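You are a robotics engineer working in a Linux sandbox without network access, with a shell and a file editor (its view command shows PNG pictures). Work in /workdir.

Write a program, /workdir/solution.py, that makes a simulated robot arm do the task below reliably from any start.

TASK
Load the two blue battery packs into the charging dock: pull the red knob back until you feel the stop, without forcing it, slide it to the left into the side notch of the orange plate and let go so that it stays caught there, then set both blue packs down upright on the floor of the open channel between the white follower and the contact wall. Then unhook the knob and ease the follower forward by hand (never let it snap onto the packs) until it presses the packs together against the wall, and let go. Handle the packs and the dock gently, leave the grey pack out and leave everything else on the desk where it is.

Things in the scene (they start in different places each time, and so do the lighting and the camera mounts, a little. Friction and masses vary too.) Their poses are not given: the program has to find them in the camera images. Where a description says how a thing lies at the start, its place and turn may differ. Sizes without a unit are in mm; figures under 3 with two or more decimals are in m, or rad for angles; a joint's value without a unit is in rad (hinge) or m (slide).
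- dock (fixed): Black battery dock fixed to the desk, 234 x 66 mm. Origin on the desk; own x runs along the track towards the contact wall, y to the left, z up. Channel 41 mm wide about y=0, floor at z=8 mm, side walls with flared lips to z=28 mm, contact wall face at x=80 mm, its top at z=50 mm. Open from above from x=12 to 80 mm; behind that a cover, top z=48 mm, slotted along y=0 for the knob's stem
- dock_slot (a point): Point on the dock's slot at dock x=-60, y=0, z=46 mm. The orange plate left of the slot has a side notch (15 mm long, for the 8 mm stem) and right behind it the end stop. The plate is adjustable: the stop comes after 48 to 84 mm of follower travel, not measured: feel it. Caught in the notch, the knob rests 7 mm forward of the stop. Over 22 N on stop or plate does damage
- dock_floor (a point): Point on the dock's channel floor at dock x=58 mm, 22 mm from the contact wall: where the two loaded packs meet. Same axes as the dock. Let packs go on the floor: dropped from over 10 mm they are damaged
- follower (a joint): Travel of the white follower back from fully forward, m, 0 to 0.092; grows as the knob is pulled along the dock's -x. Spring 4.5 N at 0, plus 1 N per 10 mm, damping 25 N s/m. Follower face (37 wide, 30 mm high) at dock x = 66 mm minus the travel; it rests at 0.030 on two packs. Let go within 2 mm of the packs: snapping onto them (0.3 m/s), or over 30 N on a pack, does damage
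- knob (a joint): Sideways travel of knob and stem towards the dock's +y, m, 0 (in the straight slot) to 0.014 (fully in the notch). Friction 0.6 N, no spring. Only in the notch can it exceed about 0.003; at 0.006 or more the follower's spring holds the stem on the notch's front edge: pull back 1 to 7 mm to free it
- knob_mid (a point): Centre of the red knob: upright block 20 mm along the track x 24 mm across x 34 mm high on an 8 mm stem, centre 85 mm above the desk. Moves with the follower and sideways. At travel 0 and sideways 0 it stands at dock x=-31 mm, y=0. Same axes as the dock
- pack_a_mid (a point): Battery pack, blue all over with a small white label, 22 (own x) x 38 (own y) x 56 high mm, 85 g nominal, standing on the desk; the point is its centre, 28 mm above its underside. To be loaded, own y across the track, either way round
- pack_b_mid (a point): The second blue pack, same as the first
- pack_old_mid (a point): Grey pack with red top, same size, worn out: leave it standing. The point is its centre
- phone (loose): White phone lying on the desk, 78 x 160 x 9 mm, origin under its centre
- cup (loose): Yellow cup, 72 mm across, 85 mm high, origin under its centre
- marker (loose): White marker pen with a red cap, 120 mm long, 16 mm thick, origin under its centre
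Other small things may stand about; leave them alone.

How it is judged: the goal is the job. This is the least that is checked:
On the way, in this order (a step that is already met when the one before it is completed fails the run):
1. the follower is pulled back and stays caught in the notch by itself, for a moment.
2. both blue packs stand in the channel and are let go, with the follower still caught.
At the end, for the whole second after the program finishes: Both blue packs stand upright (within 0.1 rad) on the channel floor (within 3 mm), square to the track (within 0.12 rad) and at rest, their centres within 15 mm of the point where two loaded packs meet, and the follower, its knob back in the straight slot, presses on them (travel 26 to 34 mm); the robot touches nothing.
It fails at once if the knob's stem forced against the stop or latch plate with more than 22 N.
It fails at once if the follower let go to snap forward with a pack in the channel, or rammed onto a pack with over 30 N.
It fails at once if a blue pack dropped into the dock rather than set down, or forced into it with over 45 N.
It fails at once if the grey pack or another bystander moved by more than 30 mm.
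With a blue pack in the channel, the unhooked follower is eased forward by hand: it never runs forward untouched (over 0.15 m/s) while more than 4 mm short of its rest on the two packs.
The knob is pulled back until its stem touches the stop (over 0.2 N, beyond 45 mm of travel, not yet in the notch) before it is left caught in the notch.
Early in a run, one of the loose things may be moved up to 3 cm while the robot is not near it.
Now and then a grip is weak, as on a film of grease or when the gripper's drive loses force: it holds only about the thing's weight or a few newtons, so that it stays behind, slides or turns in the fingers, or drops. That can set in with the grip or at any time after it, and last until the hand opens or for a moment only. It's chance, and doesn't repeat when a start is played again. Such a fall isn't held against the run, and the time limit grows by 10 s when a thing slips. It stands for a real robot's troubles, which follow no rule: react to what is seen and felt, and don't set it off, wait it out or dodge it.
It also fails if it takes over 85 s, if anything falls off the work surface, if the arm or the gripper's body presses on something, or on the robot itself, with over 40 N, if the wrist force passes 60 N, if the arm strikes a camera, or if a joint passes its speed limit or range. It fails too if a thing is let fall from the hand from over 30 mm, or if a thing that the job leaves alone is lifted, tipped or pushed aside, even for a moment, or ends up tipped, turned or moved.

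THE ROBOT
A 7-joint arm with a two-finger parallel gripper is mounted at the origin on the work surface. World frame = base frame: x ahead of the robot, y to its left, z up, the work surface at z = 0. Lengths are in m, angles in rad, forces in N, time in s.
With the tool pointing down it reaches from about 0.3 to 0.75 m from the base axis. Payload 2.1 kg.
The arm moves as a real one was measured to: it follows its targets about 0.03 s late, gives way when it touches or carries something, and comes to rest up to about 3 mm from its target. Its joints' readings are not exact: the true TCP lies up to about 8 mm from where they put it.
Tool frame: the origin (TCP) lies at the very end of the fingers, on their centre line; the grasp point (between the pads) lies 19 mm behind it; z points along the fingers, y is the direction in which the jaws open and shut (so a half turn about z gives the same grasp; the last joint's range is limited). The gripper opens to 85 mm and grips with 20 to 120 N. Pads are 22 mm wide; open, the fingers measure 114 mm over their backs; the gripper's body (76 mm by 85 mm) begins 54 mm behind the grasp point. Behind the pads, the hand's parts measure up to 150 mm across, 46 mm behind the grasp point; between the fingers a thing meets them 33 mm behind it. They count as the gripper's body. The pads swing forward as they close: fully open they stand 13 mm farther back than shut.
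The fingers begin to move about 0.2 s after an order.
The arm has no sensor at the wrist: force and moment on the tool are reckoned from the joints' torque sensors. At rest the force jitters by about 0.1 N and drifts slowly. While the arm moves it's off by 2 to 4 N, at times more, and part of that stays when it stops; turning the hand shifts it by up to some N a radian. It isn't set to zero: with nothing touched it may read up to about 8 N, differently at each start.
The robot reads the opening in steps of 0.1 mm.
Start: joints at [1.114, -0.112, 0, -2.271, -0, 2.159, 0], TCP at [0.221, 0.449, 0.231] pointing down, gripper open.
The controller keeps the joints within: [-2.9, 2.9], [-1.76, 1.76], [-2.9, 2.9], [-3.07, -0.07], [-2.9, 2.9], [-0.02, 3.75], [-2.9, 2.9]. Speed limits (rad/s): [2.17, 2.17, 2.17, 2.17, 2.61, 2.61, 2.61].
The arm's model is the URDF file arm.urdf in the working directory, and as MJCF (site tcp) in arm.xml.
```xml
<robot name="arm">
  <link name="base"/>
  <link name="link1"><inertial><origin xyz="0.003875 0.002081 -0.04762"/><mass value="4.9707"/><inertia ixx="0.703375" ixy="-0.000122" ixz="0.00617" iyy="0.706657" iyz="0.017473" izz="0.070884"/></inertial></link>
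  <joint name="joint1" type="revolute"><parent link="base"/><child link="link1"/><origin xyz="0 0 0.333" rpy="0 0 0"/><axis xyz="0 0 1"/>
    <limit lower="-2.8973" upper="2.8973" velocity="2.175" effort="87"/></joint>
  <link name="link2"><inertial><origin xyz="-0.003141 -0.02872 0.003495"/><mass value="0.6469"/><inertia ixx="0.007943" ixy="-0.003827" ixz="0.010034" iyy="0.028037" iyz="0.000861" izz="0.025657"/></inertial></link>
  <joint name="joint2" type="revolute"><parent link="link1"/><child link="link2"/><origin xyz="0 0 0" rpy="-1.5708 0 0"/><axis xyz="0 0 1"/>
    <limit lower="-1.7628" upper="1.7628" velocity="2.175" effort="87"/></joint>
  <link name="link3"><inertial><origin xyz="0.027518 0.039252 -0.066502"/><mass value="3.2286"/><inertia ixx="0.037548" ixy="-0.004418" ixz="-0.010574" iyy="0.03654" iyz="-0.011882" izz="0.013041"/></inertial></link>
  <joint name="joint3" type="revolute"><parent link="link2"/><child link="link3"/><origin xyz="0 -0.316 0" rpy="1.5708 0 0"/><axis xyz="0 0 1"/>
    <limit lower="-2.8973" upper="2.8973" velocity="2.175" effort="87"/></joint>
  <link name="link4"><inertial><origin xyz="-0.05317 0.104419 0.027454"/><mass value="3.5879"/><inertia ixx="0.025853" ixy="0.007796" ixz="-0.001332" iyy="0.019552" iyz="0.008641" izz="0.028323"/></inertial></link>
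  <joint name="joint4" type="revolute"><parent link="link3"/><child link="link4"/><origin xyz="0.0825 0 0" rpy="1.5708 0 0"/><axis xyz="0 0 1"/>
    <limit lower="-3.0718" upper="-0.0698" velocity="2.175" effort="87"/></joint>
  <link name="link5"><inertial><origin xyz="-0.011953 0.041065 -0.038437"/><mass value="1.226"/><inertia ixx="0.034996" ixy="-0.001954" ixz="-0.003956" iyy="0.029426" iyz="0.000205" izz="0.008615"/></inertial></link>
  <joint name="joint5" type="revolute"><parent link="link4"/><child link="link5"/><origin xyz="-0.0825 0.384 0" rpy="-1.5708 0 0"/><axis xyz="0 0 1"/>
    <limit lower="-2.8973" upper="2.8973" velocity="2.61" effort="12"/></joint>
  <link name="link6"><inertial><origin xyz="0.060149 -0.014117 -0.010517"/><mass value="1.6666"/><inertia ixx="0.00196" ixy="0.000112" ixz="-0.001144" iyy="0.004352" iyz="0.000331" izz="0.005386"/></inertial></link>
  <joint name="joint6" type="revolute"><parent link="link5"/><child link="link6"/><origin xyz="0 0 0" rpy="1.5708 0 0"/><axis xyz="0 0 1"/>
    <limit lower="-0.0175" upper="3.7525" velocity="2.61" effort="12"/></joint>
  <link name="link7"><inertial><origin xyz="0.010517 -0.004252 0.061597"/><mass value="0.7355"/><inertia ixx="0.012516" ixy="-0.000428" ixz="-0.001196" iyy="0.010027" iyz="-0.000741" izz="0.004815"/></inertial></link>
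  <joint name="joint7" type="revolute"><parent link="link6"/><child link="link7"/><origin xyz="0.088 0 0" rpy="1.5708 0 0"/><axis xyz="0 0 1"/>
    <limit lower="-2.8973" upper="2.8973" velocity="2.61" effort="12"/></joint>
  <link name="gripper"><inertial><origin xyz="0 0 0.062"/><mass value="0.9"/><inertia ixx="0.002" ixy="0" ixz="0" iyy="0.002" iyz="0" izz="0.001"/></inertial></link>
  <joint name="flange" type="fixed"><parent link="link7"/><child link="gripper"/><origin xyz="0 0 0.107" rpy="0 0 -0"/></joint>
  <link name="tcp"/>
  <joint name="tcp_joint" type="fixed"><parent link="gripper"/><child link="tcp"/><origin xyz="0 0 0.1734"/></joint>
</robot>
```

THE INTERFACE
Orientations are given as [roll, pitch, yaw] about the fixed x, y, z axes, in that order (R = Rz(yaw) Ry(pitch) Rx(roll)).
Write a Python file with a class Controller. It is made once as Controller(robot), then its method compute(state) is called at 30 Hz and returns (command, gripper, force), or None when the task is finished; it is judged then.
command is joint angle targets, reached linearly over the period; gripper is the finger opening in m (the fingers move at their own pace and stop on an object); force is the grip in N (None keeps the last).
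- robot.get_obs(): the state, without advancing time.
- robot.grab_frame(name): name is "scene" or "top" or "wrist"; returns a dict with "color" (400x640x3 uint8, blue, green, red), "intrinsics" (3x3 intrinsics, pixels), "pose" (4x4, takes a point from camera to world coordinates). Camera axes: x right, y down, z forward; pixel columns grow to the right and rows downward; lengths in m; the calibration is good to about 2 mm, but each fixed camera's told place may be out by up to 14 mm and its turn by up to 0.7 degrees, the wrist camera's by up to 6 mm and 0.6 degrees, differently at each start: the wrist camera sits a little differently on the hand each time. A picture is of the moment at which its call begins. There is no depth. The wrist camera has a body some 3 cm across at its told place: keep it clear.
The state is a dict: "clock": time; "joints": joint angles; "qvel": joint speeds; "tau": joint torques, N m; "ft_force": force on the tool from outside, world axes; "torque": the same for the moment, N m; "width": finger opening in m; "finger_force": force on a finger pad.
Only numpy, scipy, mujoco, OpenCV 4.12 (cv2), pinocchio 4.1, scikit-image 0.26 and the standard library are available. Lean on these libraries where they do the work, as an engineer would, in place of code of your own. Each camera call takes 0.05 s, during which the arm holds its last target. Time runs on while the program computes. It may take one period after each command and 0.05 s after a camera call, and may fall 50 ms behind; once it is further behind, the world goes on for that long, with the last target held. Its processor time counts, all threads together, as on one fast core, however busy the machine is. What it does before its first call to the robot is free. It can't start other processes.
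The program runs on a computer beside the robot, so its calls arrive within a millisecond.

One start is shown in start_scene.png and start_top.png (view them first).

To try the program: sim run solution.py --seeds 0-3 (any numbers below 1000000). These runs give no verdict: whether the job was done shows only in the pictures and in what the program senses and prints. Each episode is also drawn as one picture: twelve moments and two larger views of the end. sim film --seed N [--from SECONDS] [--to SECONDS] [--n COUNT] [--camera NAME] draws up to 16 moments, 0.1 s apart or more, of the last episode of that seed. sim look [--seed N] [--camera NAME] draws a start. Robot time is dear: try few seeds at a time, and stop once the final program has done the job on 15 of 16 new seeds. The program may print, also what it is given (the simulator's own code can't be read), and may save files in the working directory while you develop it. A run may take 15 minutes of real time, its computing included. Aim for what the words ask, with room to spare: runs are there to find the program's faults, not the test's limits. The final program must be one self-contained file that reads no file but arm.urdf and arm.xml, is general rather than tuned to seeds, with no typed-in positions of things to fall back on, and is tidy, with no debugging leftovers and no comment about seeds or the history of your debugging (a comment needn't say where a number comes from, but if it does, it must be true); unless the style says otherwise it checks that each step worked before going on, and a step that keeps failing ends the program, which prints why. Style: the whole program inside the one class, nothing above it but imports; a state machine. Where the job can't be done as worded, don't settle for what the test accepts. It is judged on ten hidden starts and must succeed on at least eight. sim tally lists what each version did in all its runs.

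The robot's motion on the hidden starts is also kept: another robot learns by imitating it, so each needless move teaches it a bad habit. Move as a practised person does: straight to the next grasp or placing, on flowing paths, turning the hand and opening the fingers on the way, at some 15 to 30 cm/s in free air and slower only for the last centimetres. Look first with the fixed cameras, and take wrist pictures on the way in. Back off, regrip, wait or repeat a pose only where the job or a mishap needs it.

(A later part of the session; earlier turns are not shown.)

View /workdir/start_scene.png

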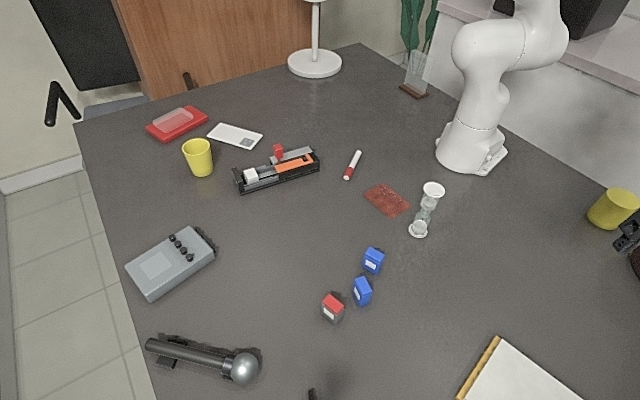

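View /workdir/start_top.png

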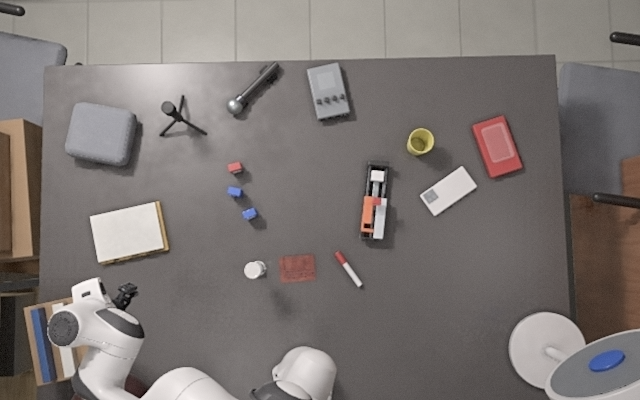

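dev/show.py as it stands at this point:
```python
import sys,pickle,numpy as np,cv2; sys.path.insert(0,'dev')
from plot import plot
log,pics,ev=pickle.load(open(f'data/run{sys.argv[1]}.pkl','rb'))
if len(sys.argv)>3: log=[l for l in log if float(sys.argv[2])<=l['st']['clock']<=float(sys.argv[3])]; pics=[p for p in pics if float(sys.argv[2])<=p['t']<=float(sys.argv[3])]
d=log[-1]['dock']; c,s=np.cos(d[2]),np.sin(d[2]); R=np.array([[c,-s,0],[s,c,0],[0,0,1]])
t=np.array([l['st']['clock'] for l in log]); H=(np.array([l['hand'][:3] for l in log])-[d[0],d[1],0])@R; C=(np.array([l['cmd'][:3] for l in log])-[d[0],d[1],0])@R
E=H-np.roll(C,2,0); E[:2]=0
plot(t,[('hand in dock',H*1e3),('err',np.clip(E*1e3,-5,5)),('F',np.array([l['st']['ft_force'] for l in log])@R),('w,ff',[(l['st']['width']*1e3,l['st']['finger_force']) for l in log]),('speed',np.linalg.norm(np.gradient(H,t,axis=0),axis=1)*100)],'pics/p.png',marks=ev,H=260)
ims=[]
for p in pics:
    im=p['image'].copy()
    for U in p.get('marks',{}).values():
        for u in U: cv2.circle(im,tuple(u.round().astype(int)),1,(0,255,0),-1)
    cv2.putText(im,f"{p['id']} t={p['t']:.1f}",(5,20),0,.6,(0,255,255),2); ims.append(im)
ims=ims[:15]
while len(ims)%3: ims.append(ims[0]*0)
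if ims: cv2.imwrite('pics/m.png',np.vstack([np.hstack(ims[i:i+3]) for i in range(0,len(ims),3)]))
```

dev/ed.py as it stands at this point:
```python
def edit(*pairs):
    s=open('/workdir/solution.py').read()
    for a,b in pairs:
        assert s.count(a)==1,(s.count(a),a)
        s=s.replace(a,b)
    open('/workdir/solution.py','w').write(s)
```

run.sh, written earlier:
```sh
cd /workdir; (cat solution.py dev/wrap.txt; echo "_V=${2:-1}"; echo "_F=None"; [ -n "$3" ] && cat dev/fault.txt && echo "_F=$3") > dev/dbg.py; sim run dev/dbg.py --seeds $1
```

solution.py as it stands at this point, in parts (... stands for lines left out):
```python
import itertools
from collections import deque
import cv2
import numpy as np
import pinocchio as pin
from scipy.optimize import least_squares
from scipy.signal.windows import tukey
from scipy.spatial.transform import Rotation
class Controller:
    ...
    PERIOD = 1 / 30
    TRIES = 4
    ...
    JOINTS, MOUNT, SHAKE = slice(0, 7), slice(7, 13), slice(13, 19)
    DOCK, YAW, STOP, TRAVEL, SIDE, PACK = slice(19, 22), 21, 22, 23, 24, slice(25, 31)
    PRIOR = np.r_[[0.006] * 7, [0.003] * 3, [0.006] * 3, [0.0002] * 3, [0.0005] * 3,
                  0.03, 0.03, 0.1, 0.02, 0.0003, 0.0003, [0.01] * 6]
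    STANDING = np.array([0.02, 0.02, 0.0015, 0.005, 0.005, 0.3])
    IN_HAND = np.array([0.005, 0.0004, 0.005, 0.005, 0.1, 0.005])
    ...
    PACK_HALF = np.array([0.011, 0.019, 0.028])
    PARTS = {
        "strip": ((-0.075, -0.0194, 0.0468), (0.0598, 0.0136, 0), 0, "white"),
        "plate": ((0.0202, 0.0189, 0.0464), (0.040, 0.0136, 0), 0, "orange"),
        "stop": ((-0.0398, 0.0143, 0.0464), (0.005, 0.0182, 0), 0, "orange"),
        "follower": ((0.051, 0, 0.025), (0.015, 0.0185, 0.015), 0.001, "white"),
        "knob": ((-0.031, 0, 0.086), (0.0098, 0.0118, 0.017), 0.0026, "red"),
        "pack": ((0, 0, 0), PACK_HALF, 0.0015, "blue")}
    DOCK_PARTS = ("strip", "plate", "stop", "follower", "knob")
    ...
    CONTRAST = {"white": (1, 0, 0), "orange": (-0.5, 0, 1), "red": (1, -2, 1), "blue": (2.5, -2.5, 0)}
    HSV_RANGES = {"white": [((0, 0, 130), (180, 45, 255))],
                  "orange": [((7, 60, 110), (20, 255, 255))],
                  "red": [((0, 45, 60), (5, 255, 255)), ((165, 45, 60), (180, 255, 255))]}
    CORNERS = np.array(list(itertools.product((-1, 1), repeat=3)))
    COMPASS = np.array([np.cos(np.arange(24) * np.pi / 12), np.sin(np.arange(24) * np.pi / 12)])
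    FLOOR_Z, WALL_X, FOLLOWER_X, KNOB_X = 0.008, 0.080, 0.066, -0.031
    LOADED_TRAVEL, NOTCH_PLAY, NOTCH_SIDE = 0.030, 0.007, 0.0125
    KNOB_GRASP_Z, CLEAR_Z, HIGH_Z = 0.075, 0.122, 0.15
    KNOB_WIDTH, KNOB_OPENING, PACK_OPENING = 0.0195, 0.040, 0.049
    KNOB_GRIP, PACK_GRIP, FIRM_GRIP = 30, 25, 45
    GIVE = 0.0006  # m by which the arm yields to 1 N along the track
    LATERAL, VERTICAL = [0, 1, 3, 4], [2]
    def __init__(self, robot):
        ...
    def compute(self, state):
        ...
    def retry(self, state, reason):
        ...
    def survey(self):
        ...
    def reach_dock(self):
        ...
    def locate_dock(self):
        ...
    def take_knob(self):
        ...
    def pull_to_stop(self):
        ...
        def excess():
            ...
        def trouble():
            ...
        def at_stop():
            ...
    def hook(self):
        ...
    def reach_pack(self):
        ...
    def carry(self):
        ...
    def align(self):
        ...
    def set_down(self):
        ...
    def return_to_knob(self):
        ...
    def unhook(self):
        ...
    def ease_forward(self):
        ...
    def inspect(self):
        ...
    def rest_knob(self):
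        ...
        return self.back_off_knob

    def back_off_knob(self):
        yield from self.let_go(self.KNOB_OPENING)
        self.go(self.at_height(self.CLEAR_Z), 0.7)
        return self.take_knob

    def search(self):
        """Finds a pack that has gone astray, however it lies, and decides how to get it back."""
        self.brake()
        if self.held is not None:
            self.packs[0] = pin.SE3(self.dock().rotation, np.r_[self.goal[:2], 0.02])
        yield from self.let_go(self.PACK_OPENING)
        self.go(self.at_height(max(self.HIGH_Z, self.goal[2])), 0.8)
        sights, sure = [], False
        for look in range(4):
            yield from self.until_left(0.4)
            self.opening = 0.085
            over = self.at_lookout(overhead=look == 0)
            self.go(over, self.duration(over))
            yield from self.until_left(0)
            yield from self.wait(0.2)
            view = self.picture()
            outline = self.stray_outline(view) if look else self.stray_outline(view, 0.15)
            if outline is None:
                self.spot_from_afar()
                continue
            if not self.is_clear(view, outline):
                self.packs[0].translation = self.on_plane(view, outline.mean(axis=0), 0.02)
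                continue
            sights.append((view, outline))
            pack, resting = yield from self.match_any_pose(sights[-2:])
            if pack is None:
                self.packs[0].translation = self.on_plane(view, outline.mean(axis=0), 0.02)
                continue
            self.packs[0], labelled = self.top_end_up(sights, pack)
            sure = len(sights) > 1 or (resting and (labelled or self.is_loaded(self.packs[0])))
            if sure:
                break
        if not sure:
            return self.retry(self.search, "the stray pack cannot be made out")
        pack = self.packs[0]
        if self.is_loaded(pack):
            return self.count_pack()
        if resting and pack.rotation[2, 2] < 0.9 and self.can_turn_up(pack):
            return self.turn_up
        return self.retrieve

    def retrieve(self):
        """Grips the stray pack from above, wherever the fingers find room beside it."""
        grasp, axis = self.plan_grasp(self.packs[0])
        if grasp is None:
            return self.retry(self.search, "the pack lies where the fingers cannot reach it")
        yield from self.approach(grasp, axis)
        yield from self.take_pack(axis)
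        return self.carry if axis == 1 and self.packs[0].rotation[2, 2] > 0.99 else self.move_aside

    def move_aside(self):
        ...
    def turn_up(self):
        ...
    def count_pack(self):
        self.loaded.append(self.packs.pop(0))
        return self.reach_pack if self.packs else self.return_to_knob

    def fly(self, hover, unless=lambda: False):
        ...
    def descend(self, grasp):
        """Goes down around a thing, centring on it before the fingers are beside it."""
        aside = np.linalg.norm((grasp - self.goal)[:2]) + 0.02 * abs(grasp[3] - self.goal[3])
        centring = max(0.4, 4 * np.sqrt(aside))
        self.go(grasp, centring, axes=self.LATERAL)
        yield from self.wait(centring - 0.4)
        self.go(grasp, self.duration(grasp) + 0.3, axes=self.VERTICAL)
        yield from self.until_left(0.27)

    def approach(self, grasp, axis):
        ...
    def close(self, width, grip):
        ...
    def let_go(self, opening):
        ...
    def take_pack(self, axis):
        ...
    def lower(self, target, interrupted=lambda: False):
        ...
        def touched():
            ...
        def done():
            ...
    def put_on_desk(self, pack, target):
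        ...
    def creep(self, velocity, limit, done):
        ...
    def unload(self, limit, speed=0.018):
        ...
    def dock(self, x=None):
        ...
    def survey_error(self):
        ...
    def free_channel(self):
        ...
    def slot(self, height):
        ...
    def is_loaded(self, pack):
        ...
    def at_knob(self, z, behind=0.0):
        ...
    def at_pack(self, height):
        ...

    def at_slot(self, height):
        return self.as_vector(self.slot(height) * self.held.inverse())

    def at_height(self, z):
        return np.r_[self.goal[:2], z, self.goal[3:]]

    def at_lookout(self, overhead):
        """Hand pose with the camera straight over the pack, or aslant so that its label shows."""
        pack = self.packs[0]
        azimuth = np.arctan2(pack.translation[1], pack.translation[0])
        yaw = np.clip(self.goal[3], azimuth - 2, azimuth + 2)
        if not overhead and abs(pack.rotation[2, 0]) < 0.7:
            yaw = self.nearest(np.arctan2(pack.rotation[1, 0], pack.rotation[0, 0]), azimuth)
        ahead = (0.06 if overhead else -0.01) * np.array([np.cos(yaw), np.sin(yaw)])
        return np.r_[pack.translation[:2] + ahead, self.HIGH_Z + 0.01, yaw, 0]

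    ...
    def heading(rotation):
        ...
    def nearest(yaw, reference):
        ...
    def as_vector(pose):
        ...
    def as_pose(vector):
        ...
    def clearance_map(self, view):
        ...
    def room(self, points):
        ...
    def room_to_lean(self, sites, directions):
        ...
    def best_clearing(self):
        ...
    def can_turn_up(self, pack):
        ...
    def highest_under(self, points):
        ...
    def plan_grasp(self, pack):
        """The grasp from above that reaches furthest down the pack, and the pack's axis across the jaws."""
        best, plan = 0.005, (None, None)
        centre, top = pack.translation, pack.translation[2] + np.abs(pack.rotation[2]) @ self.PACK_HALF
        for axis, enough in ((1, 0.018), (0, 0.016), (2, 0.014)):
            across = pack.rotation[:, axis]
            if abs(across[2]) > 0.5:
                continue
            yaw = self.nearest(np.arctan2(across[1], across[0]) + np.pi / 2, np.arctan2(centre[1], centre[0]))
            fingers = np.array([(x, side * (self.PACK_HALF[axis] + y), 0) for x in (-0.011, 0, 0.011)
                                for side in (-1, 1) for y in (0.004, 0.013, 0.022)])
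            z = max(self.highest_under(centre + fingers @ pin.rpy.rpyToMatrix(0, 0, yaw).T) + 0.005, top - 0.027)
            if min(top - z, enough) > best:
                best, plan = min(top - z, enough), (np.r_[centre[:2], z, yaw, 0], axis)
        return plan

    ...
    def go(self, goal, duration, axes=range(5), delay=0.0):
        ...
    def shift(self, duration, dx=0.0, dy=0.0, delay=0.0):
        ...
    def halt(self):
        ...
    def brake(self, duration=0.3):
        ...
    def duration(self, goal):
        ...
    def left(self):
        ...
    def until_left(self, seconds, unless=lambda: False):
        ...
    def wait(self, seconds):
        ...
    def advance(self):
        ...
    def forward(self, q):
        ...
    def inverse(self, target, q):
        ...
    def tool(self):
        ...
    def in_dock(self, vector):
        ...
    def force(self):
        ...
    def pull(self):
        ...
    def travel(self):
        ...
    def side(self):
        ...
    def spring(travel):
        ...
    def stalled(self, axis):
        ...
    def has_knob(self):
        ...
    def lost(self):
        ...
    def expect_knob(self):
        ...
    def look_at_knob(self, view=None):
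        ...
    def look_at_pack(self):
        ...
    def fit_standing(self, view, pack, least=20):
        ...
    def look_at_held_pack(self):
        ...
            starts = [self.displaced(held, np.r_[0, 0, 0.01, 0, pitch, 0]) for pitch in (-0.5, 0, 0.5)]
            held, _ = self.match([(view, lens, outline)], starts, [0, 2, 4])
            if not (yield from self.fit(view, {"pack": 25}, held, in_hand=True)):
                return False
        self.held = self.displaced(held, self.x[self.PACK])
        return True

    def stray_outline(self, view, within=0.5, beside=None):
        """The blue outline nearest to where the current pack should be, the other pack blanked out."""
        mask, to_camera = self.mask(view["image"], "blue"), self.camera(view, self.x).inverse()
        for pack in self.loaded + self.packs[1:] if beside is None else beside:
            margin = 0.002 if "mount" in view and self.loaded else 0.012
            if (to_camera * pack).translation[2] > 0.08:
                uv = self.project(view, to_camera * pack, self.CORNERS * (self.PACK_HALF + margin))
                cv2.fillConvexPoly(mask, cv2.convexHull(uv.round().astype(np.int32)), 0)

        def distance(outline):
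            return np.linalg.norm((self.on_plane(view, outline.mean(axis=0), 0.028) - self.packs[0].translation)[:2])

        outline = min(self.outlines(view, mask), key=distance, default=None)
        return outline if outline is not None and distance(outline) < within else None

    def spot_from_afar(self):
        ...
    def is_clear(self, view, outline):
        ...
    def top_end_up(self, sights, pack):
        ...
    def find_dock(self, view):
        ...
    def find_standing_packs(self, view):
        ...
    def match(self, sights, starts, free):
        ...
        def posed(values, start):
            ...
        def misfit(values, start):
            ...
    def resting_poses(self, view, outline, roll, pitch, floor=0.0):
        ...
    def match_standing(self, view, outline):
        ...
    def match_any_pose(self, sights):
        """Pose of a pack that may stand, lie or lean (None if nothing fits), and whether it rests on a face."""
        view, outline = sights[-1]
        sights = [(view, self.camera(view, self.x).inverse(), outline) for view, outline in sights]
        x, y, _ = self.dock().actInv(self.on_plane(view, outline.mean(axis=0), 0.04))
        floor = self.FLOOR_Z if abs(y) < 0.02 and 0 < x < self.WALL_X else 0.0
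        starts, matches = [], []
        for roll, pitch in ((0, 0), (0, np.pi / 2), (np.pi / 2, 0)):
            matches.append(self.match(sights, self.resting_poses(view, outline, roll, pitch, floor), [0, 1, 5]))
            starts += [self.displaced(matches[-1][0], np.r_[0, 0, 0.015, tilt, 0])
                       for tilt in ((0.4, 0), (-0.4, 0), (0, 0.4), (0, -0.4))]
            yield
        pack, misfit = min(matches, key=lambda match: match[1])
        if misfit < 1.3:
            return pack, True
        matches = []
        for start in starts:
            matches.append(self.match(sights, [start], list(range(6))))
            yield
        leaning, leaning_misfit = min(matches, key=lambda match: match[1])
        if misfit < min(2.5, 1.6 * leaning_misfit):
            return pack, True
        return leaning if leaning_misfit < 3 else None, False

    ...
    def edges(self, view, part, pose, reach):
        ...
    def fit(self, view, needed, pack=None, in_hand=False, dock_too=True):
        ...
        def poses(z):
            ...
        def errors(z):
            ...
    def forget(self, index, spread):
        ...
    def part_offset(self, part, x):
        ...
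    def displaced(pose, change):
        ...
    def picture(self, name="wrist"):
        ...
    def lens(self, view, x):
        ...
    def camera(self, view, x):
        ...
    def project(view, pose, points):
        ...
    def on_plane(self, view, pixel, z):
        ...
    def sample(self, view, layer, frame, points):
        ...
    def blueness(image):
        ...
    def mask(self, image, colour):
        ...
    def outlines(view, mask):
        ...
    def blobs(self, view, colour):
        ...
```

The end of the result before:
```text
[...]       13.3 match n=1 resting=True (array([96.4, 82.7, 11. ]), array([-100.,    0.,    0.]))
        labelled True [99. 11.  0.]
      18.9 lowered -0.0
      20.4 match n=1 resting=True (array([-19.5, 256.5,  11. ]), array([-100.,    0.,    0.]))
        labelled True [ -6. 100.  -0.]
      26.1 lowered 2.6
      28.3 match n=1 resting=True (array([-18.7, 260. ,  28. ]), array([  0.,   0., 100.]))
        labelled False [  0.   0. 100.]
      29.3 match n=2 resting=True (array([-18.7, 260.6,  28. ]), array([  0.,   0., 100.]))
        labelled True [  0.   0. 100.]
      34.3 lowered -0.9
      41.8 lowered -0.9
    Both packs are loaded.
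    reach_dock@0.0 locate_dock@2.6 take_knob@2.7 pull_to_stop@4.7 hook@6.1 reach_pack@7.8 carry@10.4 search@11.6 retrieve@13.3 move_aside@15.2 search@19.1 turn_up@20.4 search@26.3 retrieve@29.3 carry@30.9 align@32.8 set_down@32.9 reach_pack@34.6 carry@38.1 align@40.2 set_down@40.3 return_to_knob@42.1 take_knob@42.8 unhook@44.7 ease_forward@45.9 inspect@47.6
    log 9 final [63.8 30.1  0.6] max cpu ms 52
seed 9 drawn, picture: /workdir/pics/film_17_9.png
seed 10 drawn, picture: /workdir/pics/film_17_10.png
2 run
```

```bash
cd /workdir; python dev/show.py 10 12 36; sim film --seed 10 --from 12 --to 33 --n 16
```

View /workdir/pics/m.png

```text
picture: /workdir/pics/part_0_10.png
```

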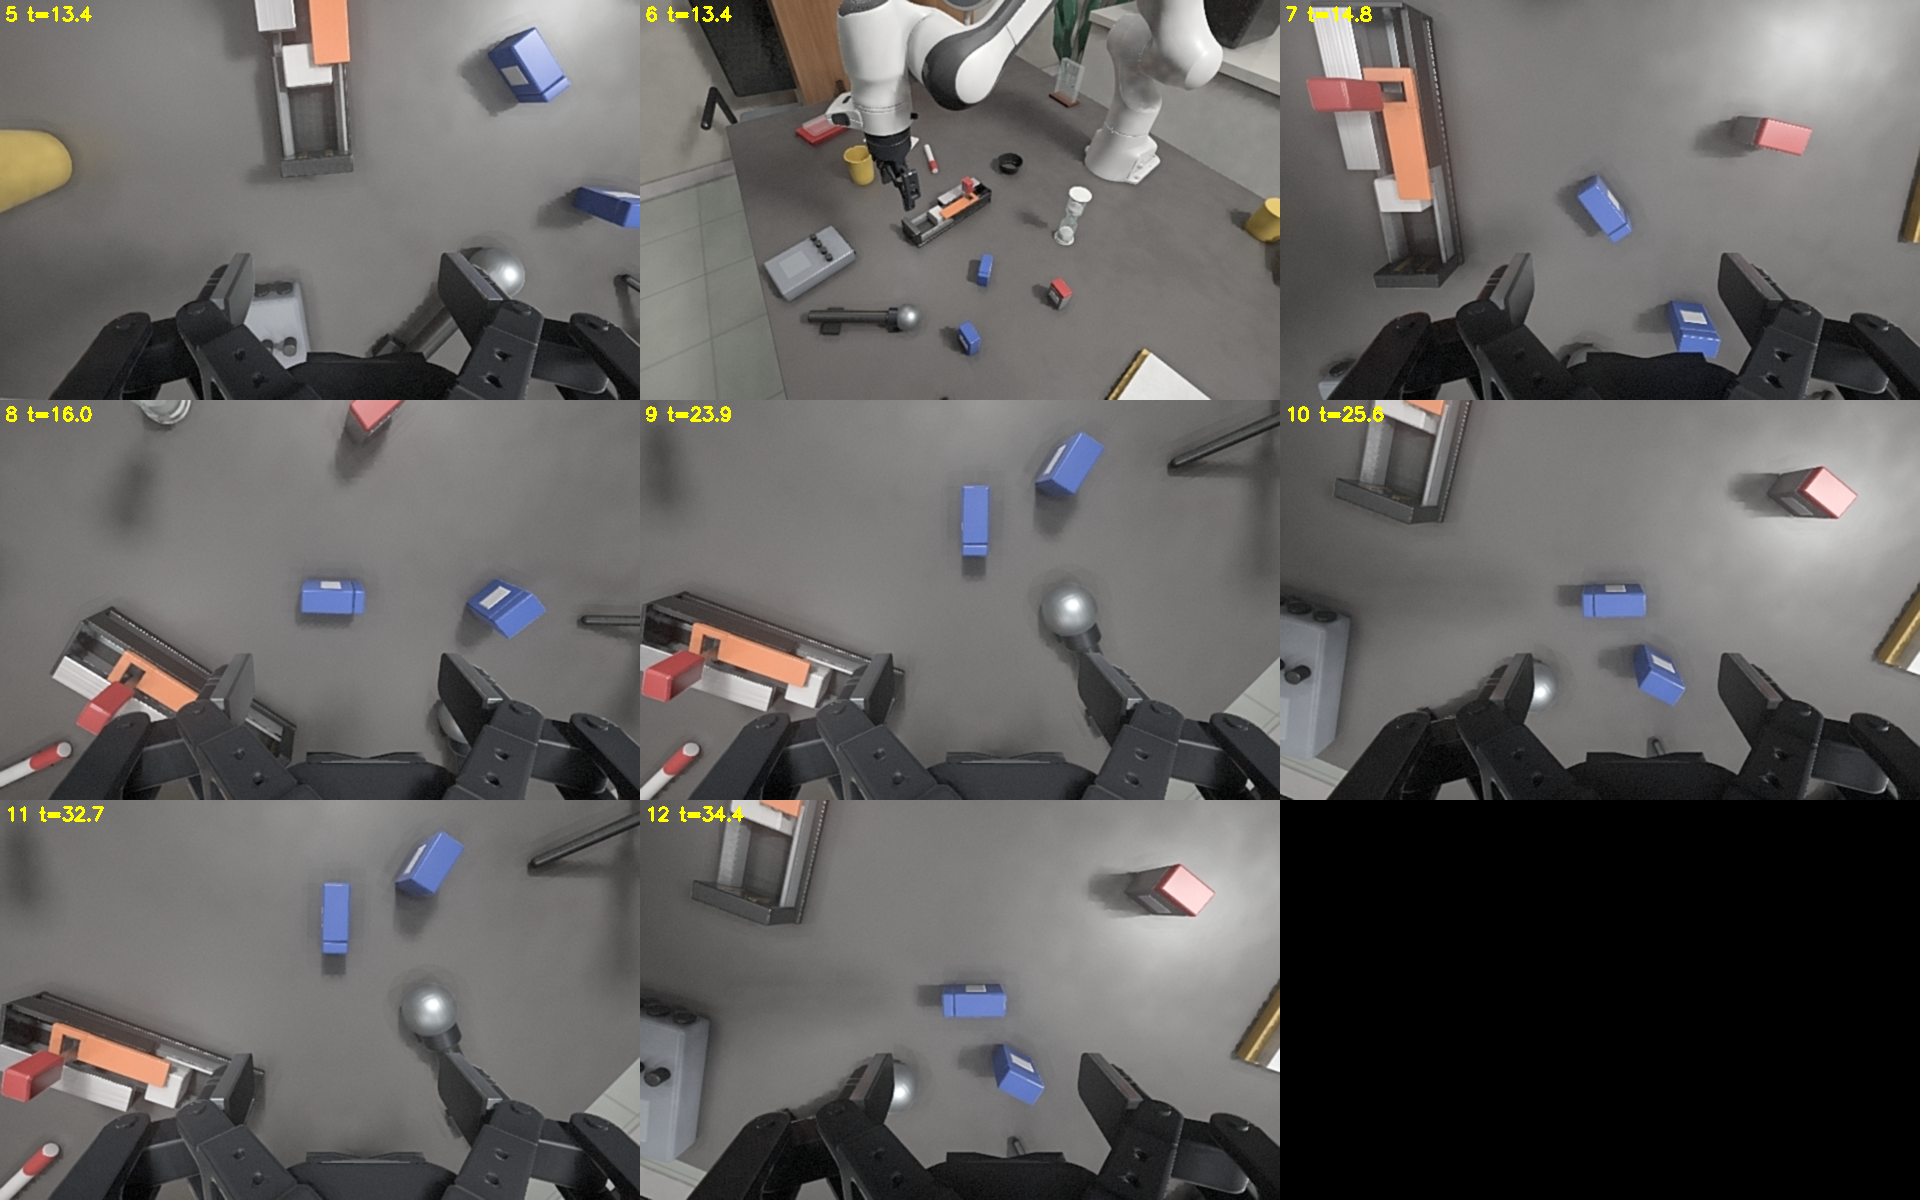

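View /workdir/pics/part_0_10.png

```bash
cd /workdir; python dev/show.py 9 10 32
```

View /workdir/pics/p.png

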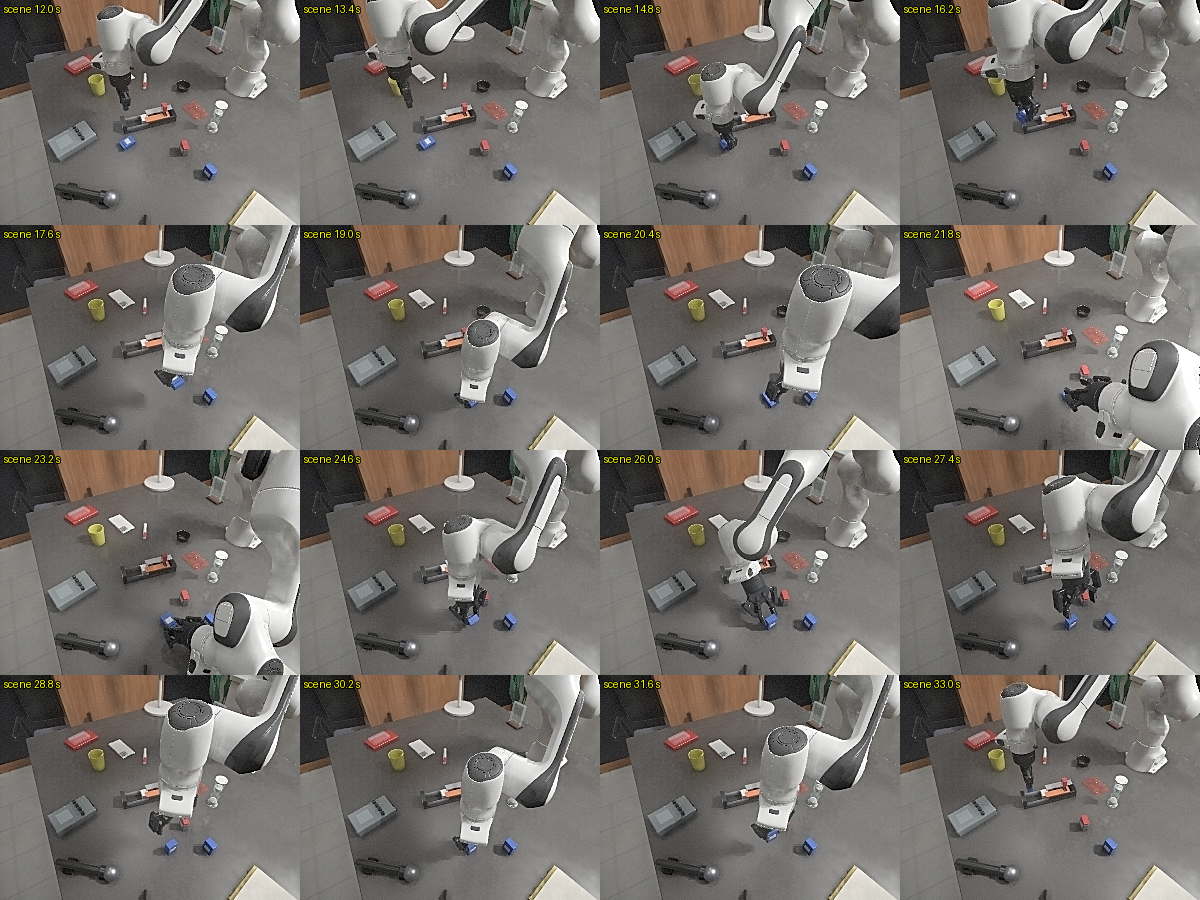

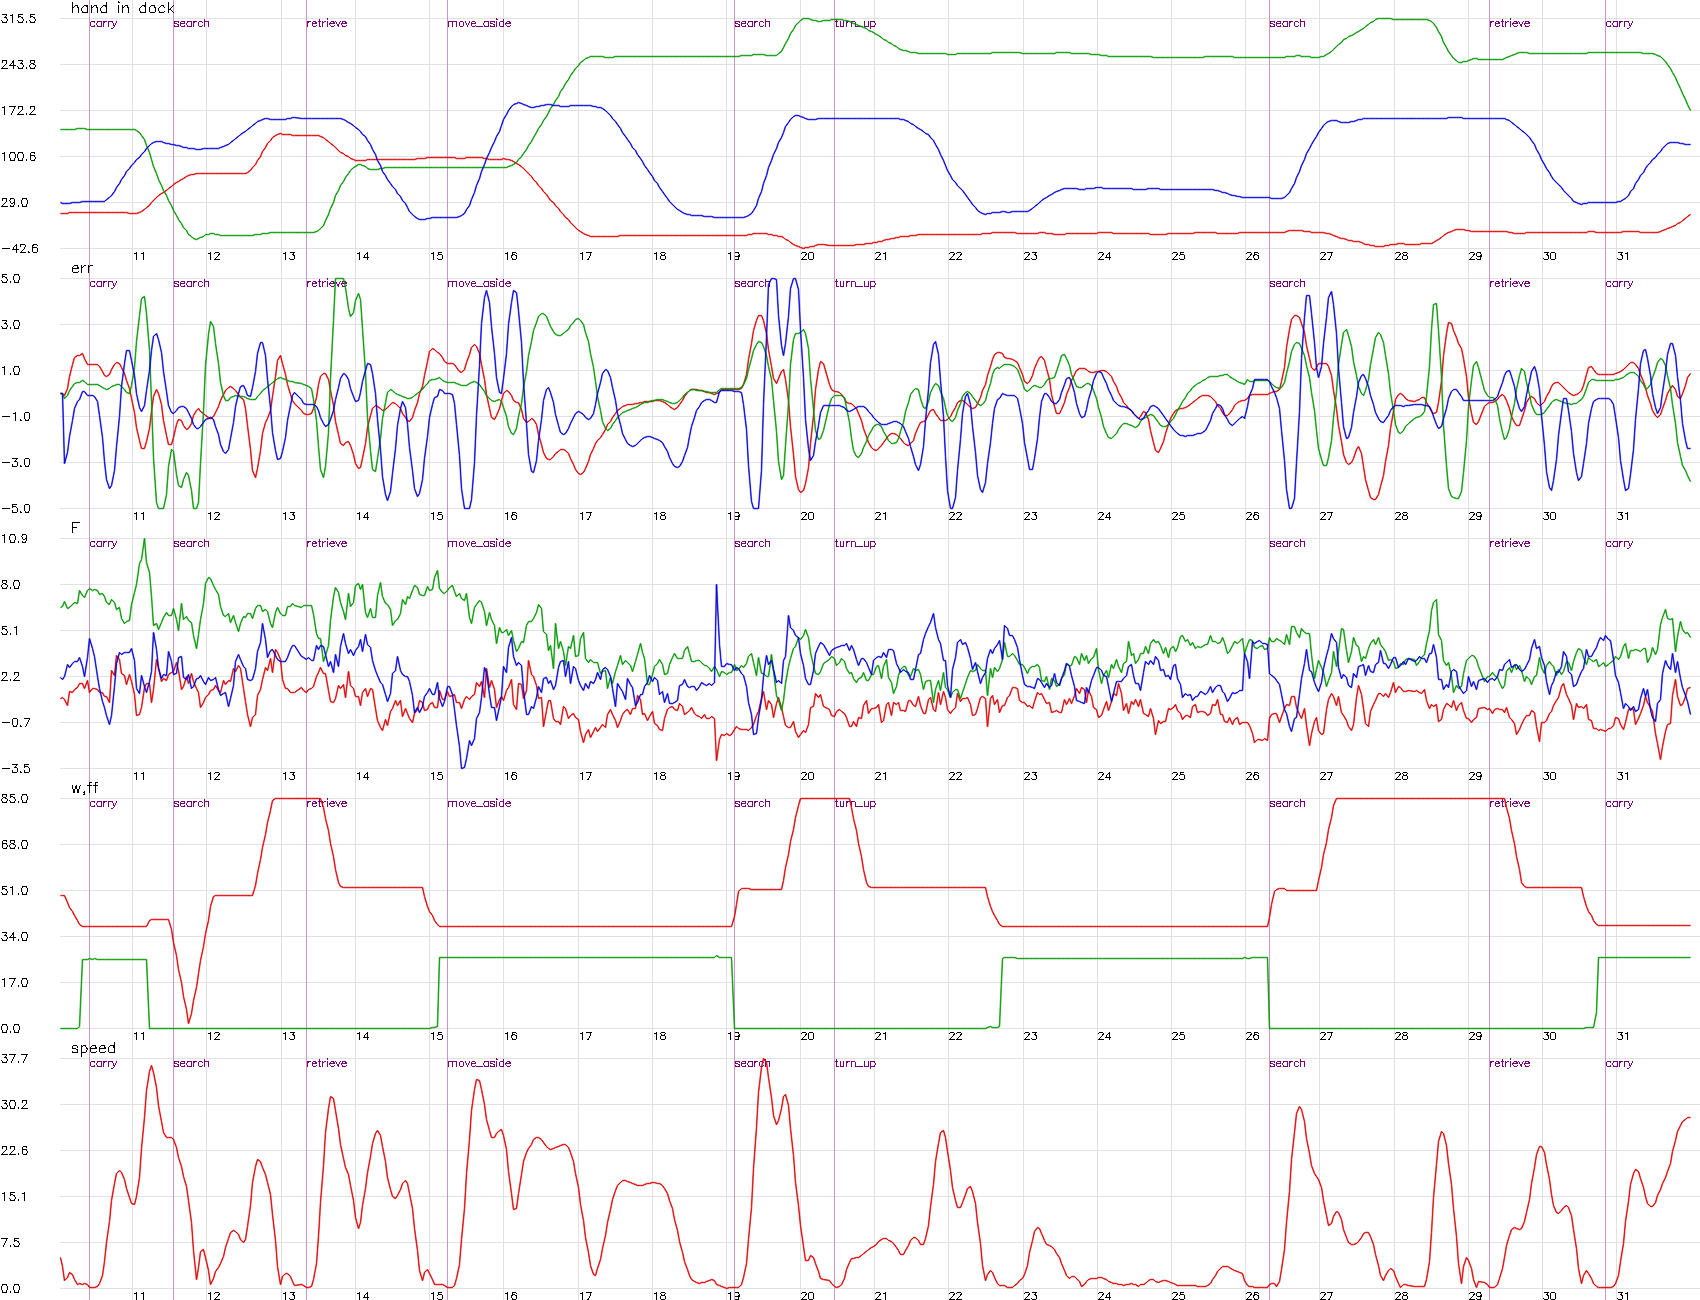

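```bash
cd /workdir; python - <<'E'
import sys; sys.path.insert(0,'dev')
from ed import edit
s=open('solution.py').read()
a=s.index('    def search(self):'); b=s.index('    def retrieve(self):')
s=s[:a]+'''    def search(self):
        """Finds a pack that has gone astray, however it lies, and decides how to get it back."""
        dropped = self.held is not None
        self.brake()
        if dropped:
            self.packs[0] = pin.SE3(self.dock().rotation, np.r_[self.pose[:2], 0.02])
        yield from self.let_go(self.PACK_OPENING)
        self.go(self.at_height(self.HIGH_Z + 0.01), 1.0)
        sights = []
        for look in range(4):
            yield from self.until_left(0.4)
            self.opening = 0.085
            lookout = self.at_lookout(first=look == 0, dropped=dropped)
            self.go(lookout, self.duration(lookout) + 0.1)
            yield from self.until_left(0)
            yield from self.wait(0.2)
            view = self.picture()
            outline, pack = self.stray_outline(view, 0.3), None
            if outline is None:
                self.spot_from_afar()
                continue
            if self.is_clear(view, outline):
                sights.append((view, outline))
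                pack, resting = yield from self.match_any_pose(sights[-2:])
            if pack is None:
                self.packs[0].translation = self.on_plane(view, outline.mean(axis=0), 0.02)
                continue
            as_put_down = not dropped and abs(pack.rotation[2, 2]) < 0.1
            pack, labelled = self.top_end_up(sights, pack)
            self.packs[0] = pack
            if self.is_loaded(pack):
                return self.count_pack()
            if len(sights) > 1 or (resting and (labelled or as_put_down)):
                if resting and pack.rotation[2, 2] < 0.9 and self.can_turn_up(pack):
                    return self.retry(self.turn_up, "the pack has fallen over")
                return self.retry(self.retrieve, "the pack is not in its place")
        return self.retry(self.search, "the stray pack cannot be made out")

'''+s[b:]
open('solution.py','w').write(s)
edit(('''    def at_lookout(self, overhead):
        """Hand pose with the camera straight over the pack, or aslant so that its label shows."""
''','''    def at_lookout(self, first, dropped):
        """Hand pose with the camera straight over a dropped pack at first, else aslant so that its label shows."""
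'''),
('''        if not overhead and abs(pack.rotation[2, 0]) < 0.7:''','''        overhead = first and (dropped or abs(self.dock().actInv(pack.translation)[1]) < 0.02)
        if not first and abs(pack.rotation[2, 0]) < 0.7:'''),
('''            matches.append(self.match(sights, self.resting_poses(view, outline, roll, pitch, floor), [0, 1, 5]))
''','''            matches.append(self.match(sights[-1:], self.resting_poses(view, outline, roll, pitch, floor), [0, 1, 5]))
'''),
('''        if misfit < min(2.5, 1.6 * leaning_misfit):
''','''        all_but_resting = np.abs(leaning.rotation[2]).max() > 0.97 and leaning.translation[2] < pack.translation[2] + 0.008
        if misfit < 2.5 and (all_but_resting or misfit < 1.6 * leaning_misfit):
'''),
('def stray_outline(self, view, within=0.5, beside=None)','def stray_outline(self, view, within, beside=None)'),
('+ 0.005, top - 0.027)','+ 0.005, top - 0.027, 0.007)'),
('((1, 0.018), (0, 0.016), (2, 0.014))','((1, 0.0145), (0, 0.013), (2, 0.012))'),
('self.duration(grasp) + 0.3, axes','self.duration(grasp) + 0.4, axes'),
('''        self.loaded.append(self.packs.pop(0))
''','''        self.loaded.append(self.packs.pop(0))
        self.attempts.clear()
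'''),
('    TRIES = 4','    TRIES = 5'),
)
s=open('dev/wrap.txt').read()
s=s.replace("""        if r is None or (st['clock']>84 and not hasattr(s,'_d')):""","""        if st['clock']>84: r=None
        if r is None:""")
open('dev/wrap.txt','w').write(s)
E
bash dev/run.sh 11-11 0 "drop(0,dist=0.09)";  bash dev/run.sh 12-12 0 "drop(1,height=0.06)"; bash dev/run.sh 13-13 0 "drop(1,dist=0.12)"
```

```text
seed 11: ran (59.75 s)
  peaks (forces smoothed over 0.04 s; joint_speed as a share of its limit): {'wrist_N': 18.7, 'joint_speed': 0.74}
  printed:
      DIP 12.25 carry ff 7.8
    Trying again: the pack stayed behind.
      INJECT 15.8
      DIP 16.03 carry ff 0.0
      16.2 pic6 ok=False [33, 37, 0, 18, 0, 3] stop/trav/side [82.4 74.8 12. ] pack [0. 0. 0. 0. 0. 0.]
      16.2 pic6 ok=False [33, 37, 0, 18, 0, 8] stop/trav/side [82.4 74.8 12. ] pack [0. 0. 0. 0. 0. 0.]
    Trying again: the pack in the fingers is not seen clearly.
      16.6 pic7 ok=False [31, 33, 0, 17, 0, 0] stop/trav/side [82.4 74.8 12. ] pack [0. 0. 0. 0. 0. 0.]
      16.6 pic7 ok=False [31, 33, 0, 17, 0, 0] stop/trav/side [82.4 74.8 12. ] pack [0. 0. 0. 0. 0. 0.]
    Trying again: the pack slipped out of the fingers.
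      18.5 match n=1 resting=True (array([ 52. , 104.7,  19. ]), array([  0., 100.,   0.]))
        labelled False [ 13. -99.   0.]
      19.8 match n=2 resting=True (array([ 53.3, 104.9,  19. ]), array([  0., 100.,   0.]))
        labelled True [ 11. -99.   0.]
    Trying again: the pack is not in its place.
      26.0 lowered -0.5
      27.8 match n=1 resting=True (array([-102.8,  259.2,   19. ]), array([  0., 100.,   0.]))
        labelled False [ 55. -84.   0.]
    Trying again: the pack has fallen over.
      33.4 lowered 2.9
      36.0 match n=1 resting=True (array([-103.3,  259.9,   28. ]), array([  0.,   0., 100.]))
        labelled False [  0.   0. 100.]
      37.8 match n=2 resting=True (array([-102.8,  261.6,   28. ]), array([  0.,   0., 100.]))
        labelled True [  0.   0. 100.]
    Trying again: the pack is not in its place.
      42.9 lowered -0.2
      51.4 lowered -0.5
    Both packs are loaded.
    reach_dock@0.0 locate_dock@3.0 take_knob@3.1 pull_to_stop@5.2 hook@6.9 reach_pack@8.7 carry@12.1 reach_pack@12.9 carry@14.6 align@16.2 search@16.7 retrieve@19.8 move_aside@22.4 search@26.3 turn_up@27.8 search@33.6 retrieve@37.8 carry@39.5 align@41.4 set_down@41.5 reach_pack@43.2 carry@47.2 align@49.8 set_down@49.9 return_to_knob@51.7 take_knob@52.3 unhook@54.3 ease_forward@55.5 inspect@57.6
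    log 11 final [82.5 30.6  1.2] max cpu ms 60
seed 11 drawn, picture: /workdir/pics/film_18_11.png
1 run
seed 12: ran (49.72 s)
  peaks (forces smoothed over 0.04 s; joint_speed as a share of its limit): {'wrist_N': 27.17, 'joint_speed': 0.54}
  printed:
      15.2 lowered 0.2
      INJECT 21.48
      21.7 lowered 38.3
      DIP 21.72 set_down ff 0.0
    Trying again: the pack slipped or met something above the floor.
      22.0 pic9 ok=False [28, 31, 0, 37, 0, 30] stop/trav/side [80.3 72.6 12.2] pack [0. 0. 0. 0. 0. 0.]
    Trying again: the pack slipped out of the fingers.
      24.5 match n=1 resting=False None
      26.0 match n=2 resting=False None
      27.2 match n=2 resting=False (array([45.2, -8. , 26.3]), array([-27.,  76.,  60.]))
        labelled True [  8. -80.  60.]
    Trying again: the pack is not in its place.
    Trying again: the pack lies where the fingers cannot reach it.
      29.8 match n=1 resting=False None
      31.2 match n=2 resting=False None
      32.5 match n=2 resting=False (array([45.5, -7.4, 21.8]), array([-22.,  78.,  59.]))
        labelled True [  6. -80.  59.]
    Trying again: the pack is not in its place.
    Trying again: the pack lies where the fingers cannot reach it.
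      35.0 match n=1 resting=False None
      36.5 match n=2 resting=False None
      37.8 match n=2 resting=False (array([45.6, -7.2, 21.4]), array([-21.,  78.,  59.]))
        labelled True [  8. -81.  59.]
    Trying again: the pack is not in its place.
    Trying again: the pack lies where the fingers cannot reach it.
      40.4 match n=1 resting=False None
      41.8 match n=2 resting=False None
      43.1 match n=2 resting=False (array([45.7, -7.1, 20.8]), array([-21.,  78.,  59.]))
        labelled True [  8. -80.  59.]
    Trying again: the pack is not in its place.
    Trying again: the pack lies where the fingers cannot reach it.
      45.7 match n=1 resting=False None
      47.1 match n=2 resting=False None
      48.4 match n=2 resting=False (array([45.9, -7. , 19.9]), array([-21.,  78.,  59.]))
        labelled True [  8. -81.  59.]
    Giving up: the pack is not in its place.
    reach_dock@0.0 locate_dock@3.2 take_knob@3.3 pull_to_stop@5.4 hook@7.1 reach_pack@8.9 carry@12.1 align@13.8 set_down@13.9 reach_pack@15.6 carry@19.0 align@21.1 set_down@21.2 align@22.0 search@22.1
    log 12 final [80.3 72.5 12.1] max cpu ms 42
seed 12 drawn, picture: /workdir/pics/film_19_12.png
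1 run
seed 13: ran (55.35 s)
  peaks (forces smoothed over 0.04 s; joint_speed as a share of its limit): {'wrist_N': 18.47, 'joint_speed': 0.81}
  printed:
      13.9 lowered -0.4
      INJECT 18.53
      DIP 18.77 carry ff 0.0
      19.0 pic8 ok=False [33, 43, 0, 18, 0, 18] stop/trav/side [81.1 73.3 10.6] pack [0. 0. 0. 0. 0. 0.]
    Trying again: the pack slipped out of the fingers.
      21.1 match n=1 resting=True (array([ 44.2, 111. ,  19. ]), array([  0., 100.,   0.]))
        labelled False [-80. -59.   0.]
      22.4 match n=2 resting=True (array([ 44.3, 109.5,  19. ]), array([  0., 100.,   0.]))
        labelled True [79. 62. -0.]
    Trying again: the pack is not in its place.
      29.2 lowered -0.3
      31.0 match n=1 resting=True (array([-257.7,  275.1,   19. ]), array([  0., 100.,   0.]))
        labelled False [ 73. -68.   0.]
    Trying again: the pack has fallen over.
      37.0 lowered -0.0
      39.6 match n=1 resting=True (array([-255.1,  275.1,   28. ]), array([  0.,   0., 100.]))
        labelled False [  0.   0. 100.]
      41.4 match n=2 resting=True (array([-255.3,  276.3,   28. ]), array([  0.,   0., 100.]))
        labelled True [  0.   0. 100.]
    Trying again: the pack is not in its place.
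      46.9 lowered -0.5
    Both packs are loaded.
    reach_dock@0.0 locate_dock@2.9 take_knob@3.0 pull_to_stop@5.1 hook@6.8 reach_pack@8.6 carry@11.2 align@12.4 set_down@12.5 reach_pack@14.2 carry@17.5 align@19.0 search@19.1 retrieve@22.4 move_aside@25.1 search@29.5 turn_up@31.0 search@37.2 retrieve@41.4 carry@43.0 align@45.5 set_down@45.5 return_to_knob@47.2 take_knob@47.9 unhook@49.9 ease_forward@51.1 inspect@53.2
    log 13 final [81.  30.3  1.2] max cpu ms 43
seed 13 drawn, picture: /workdir/pics/film_20_13.png
1 run
```

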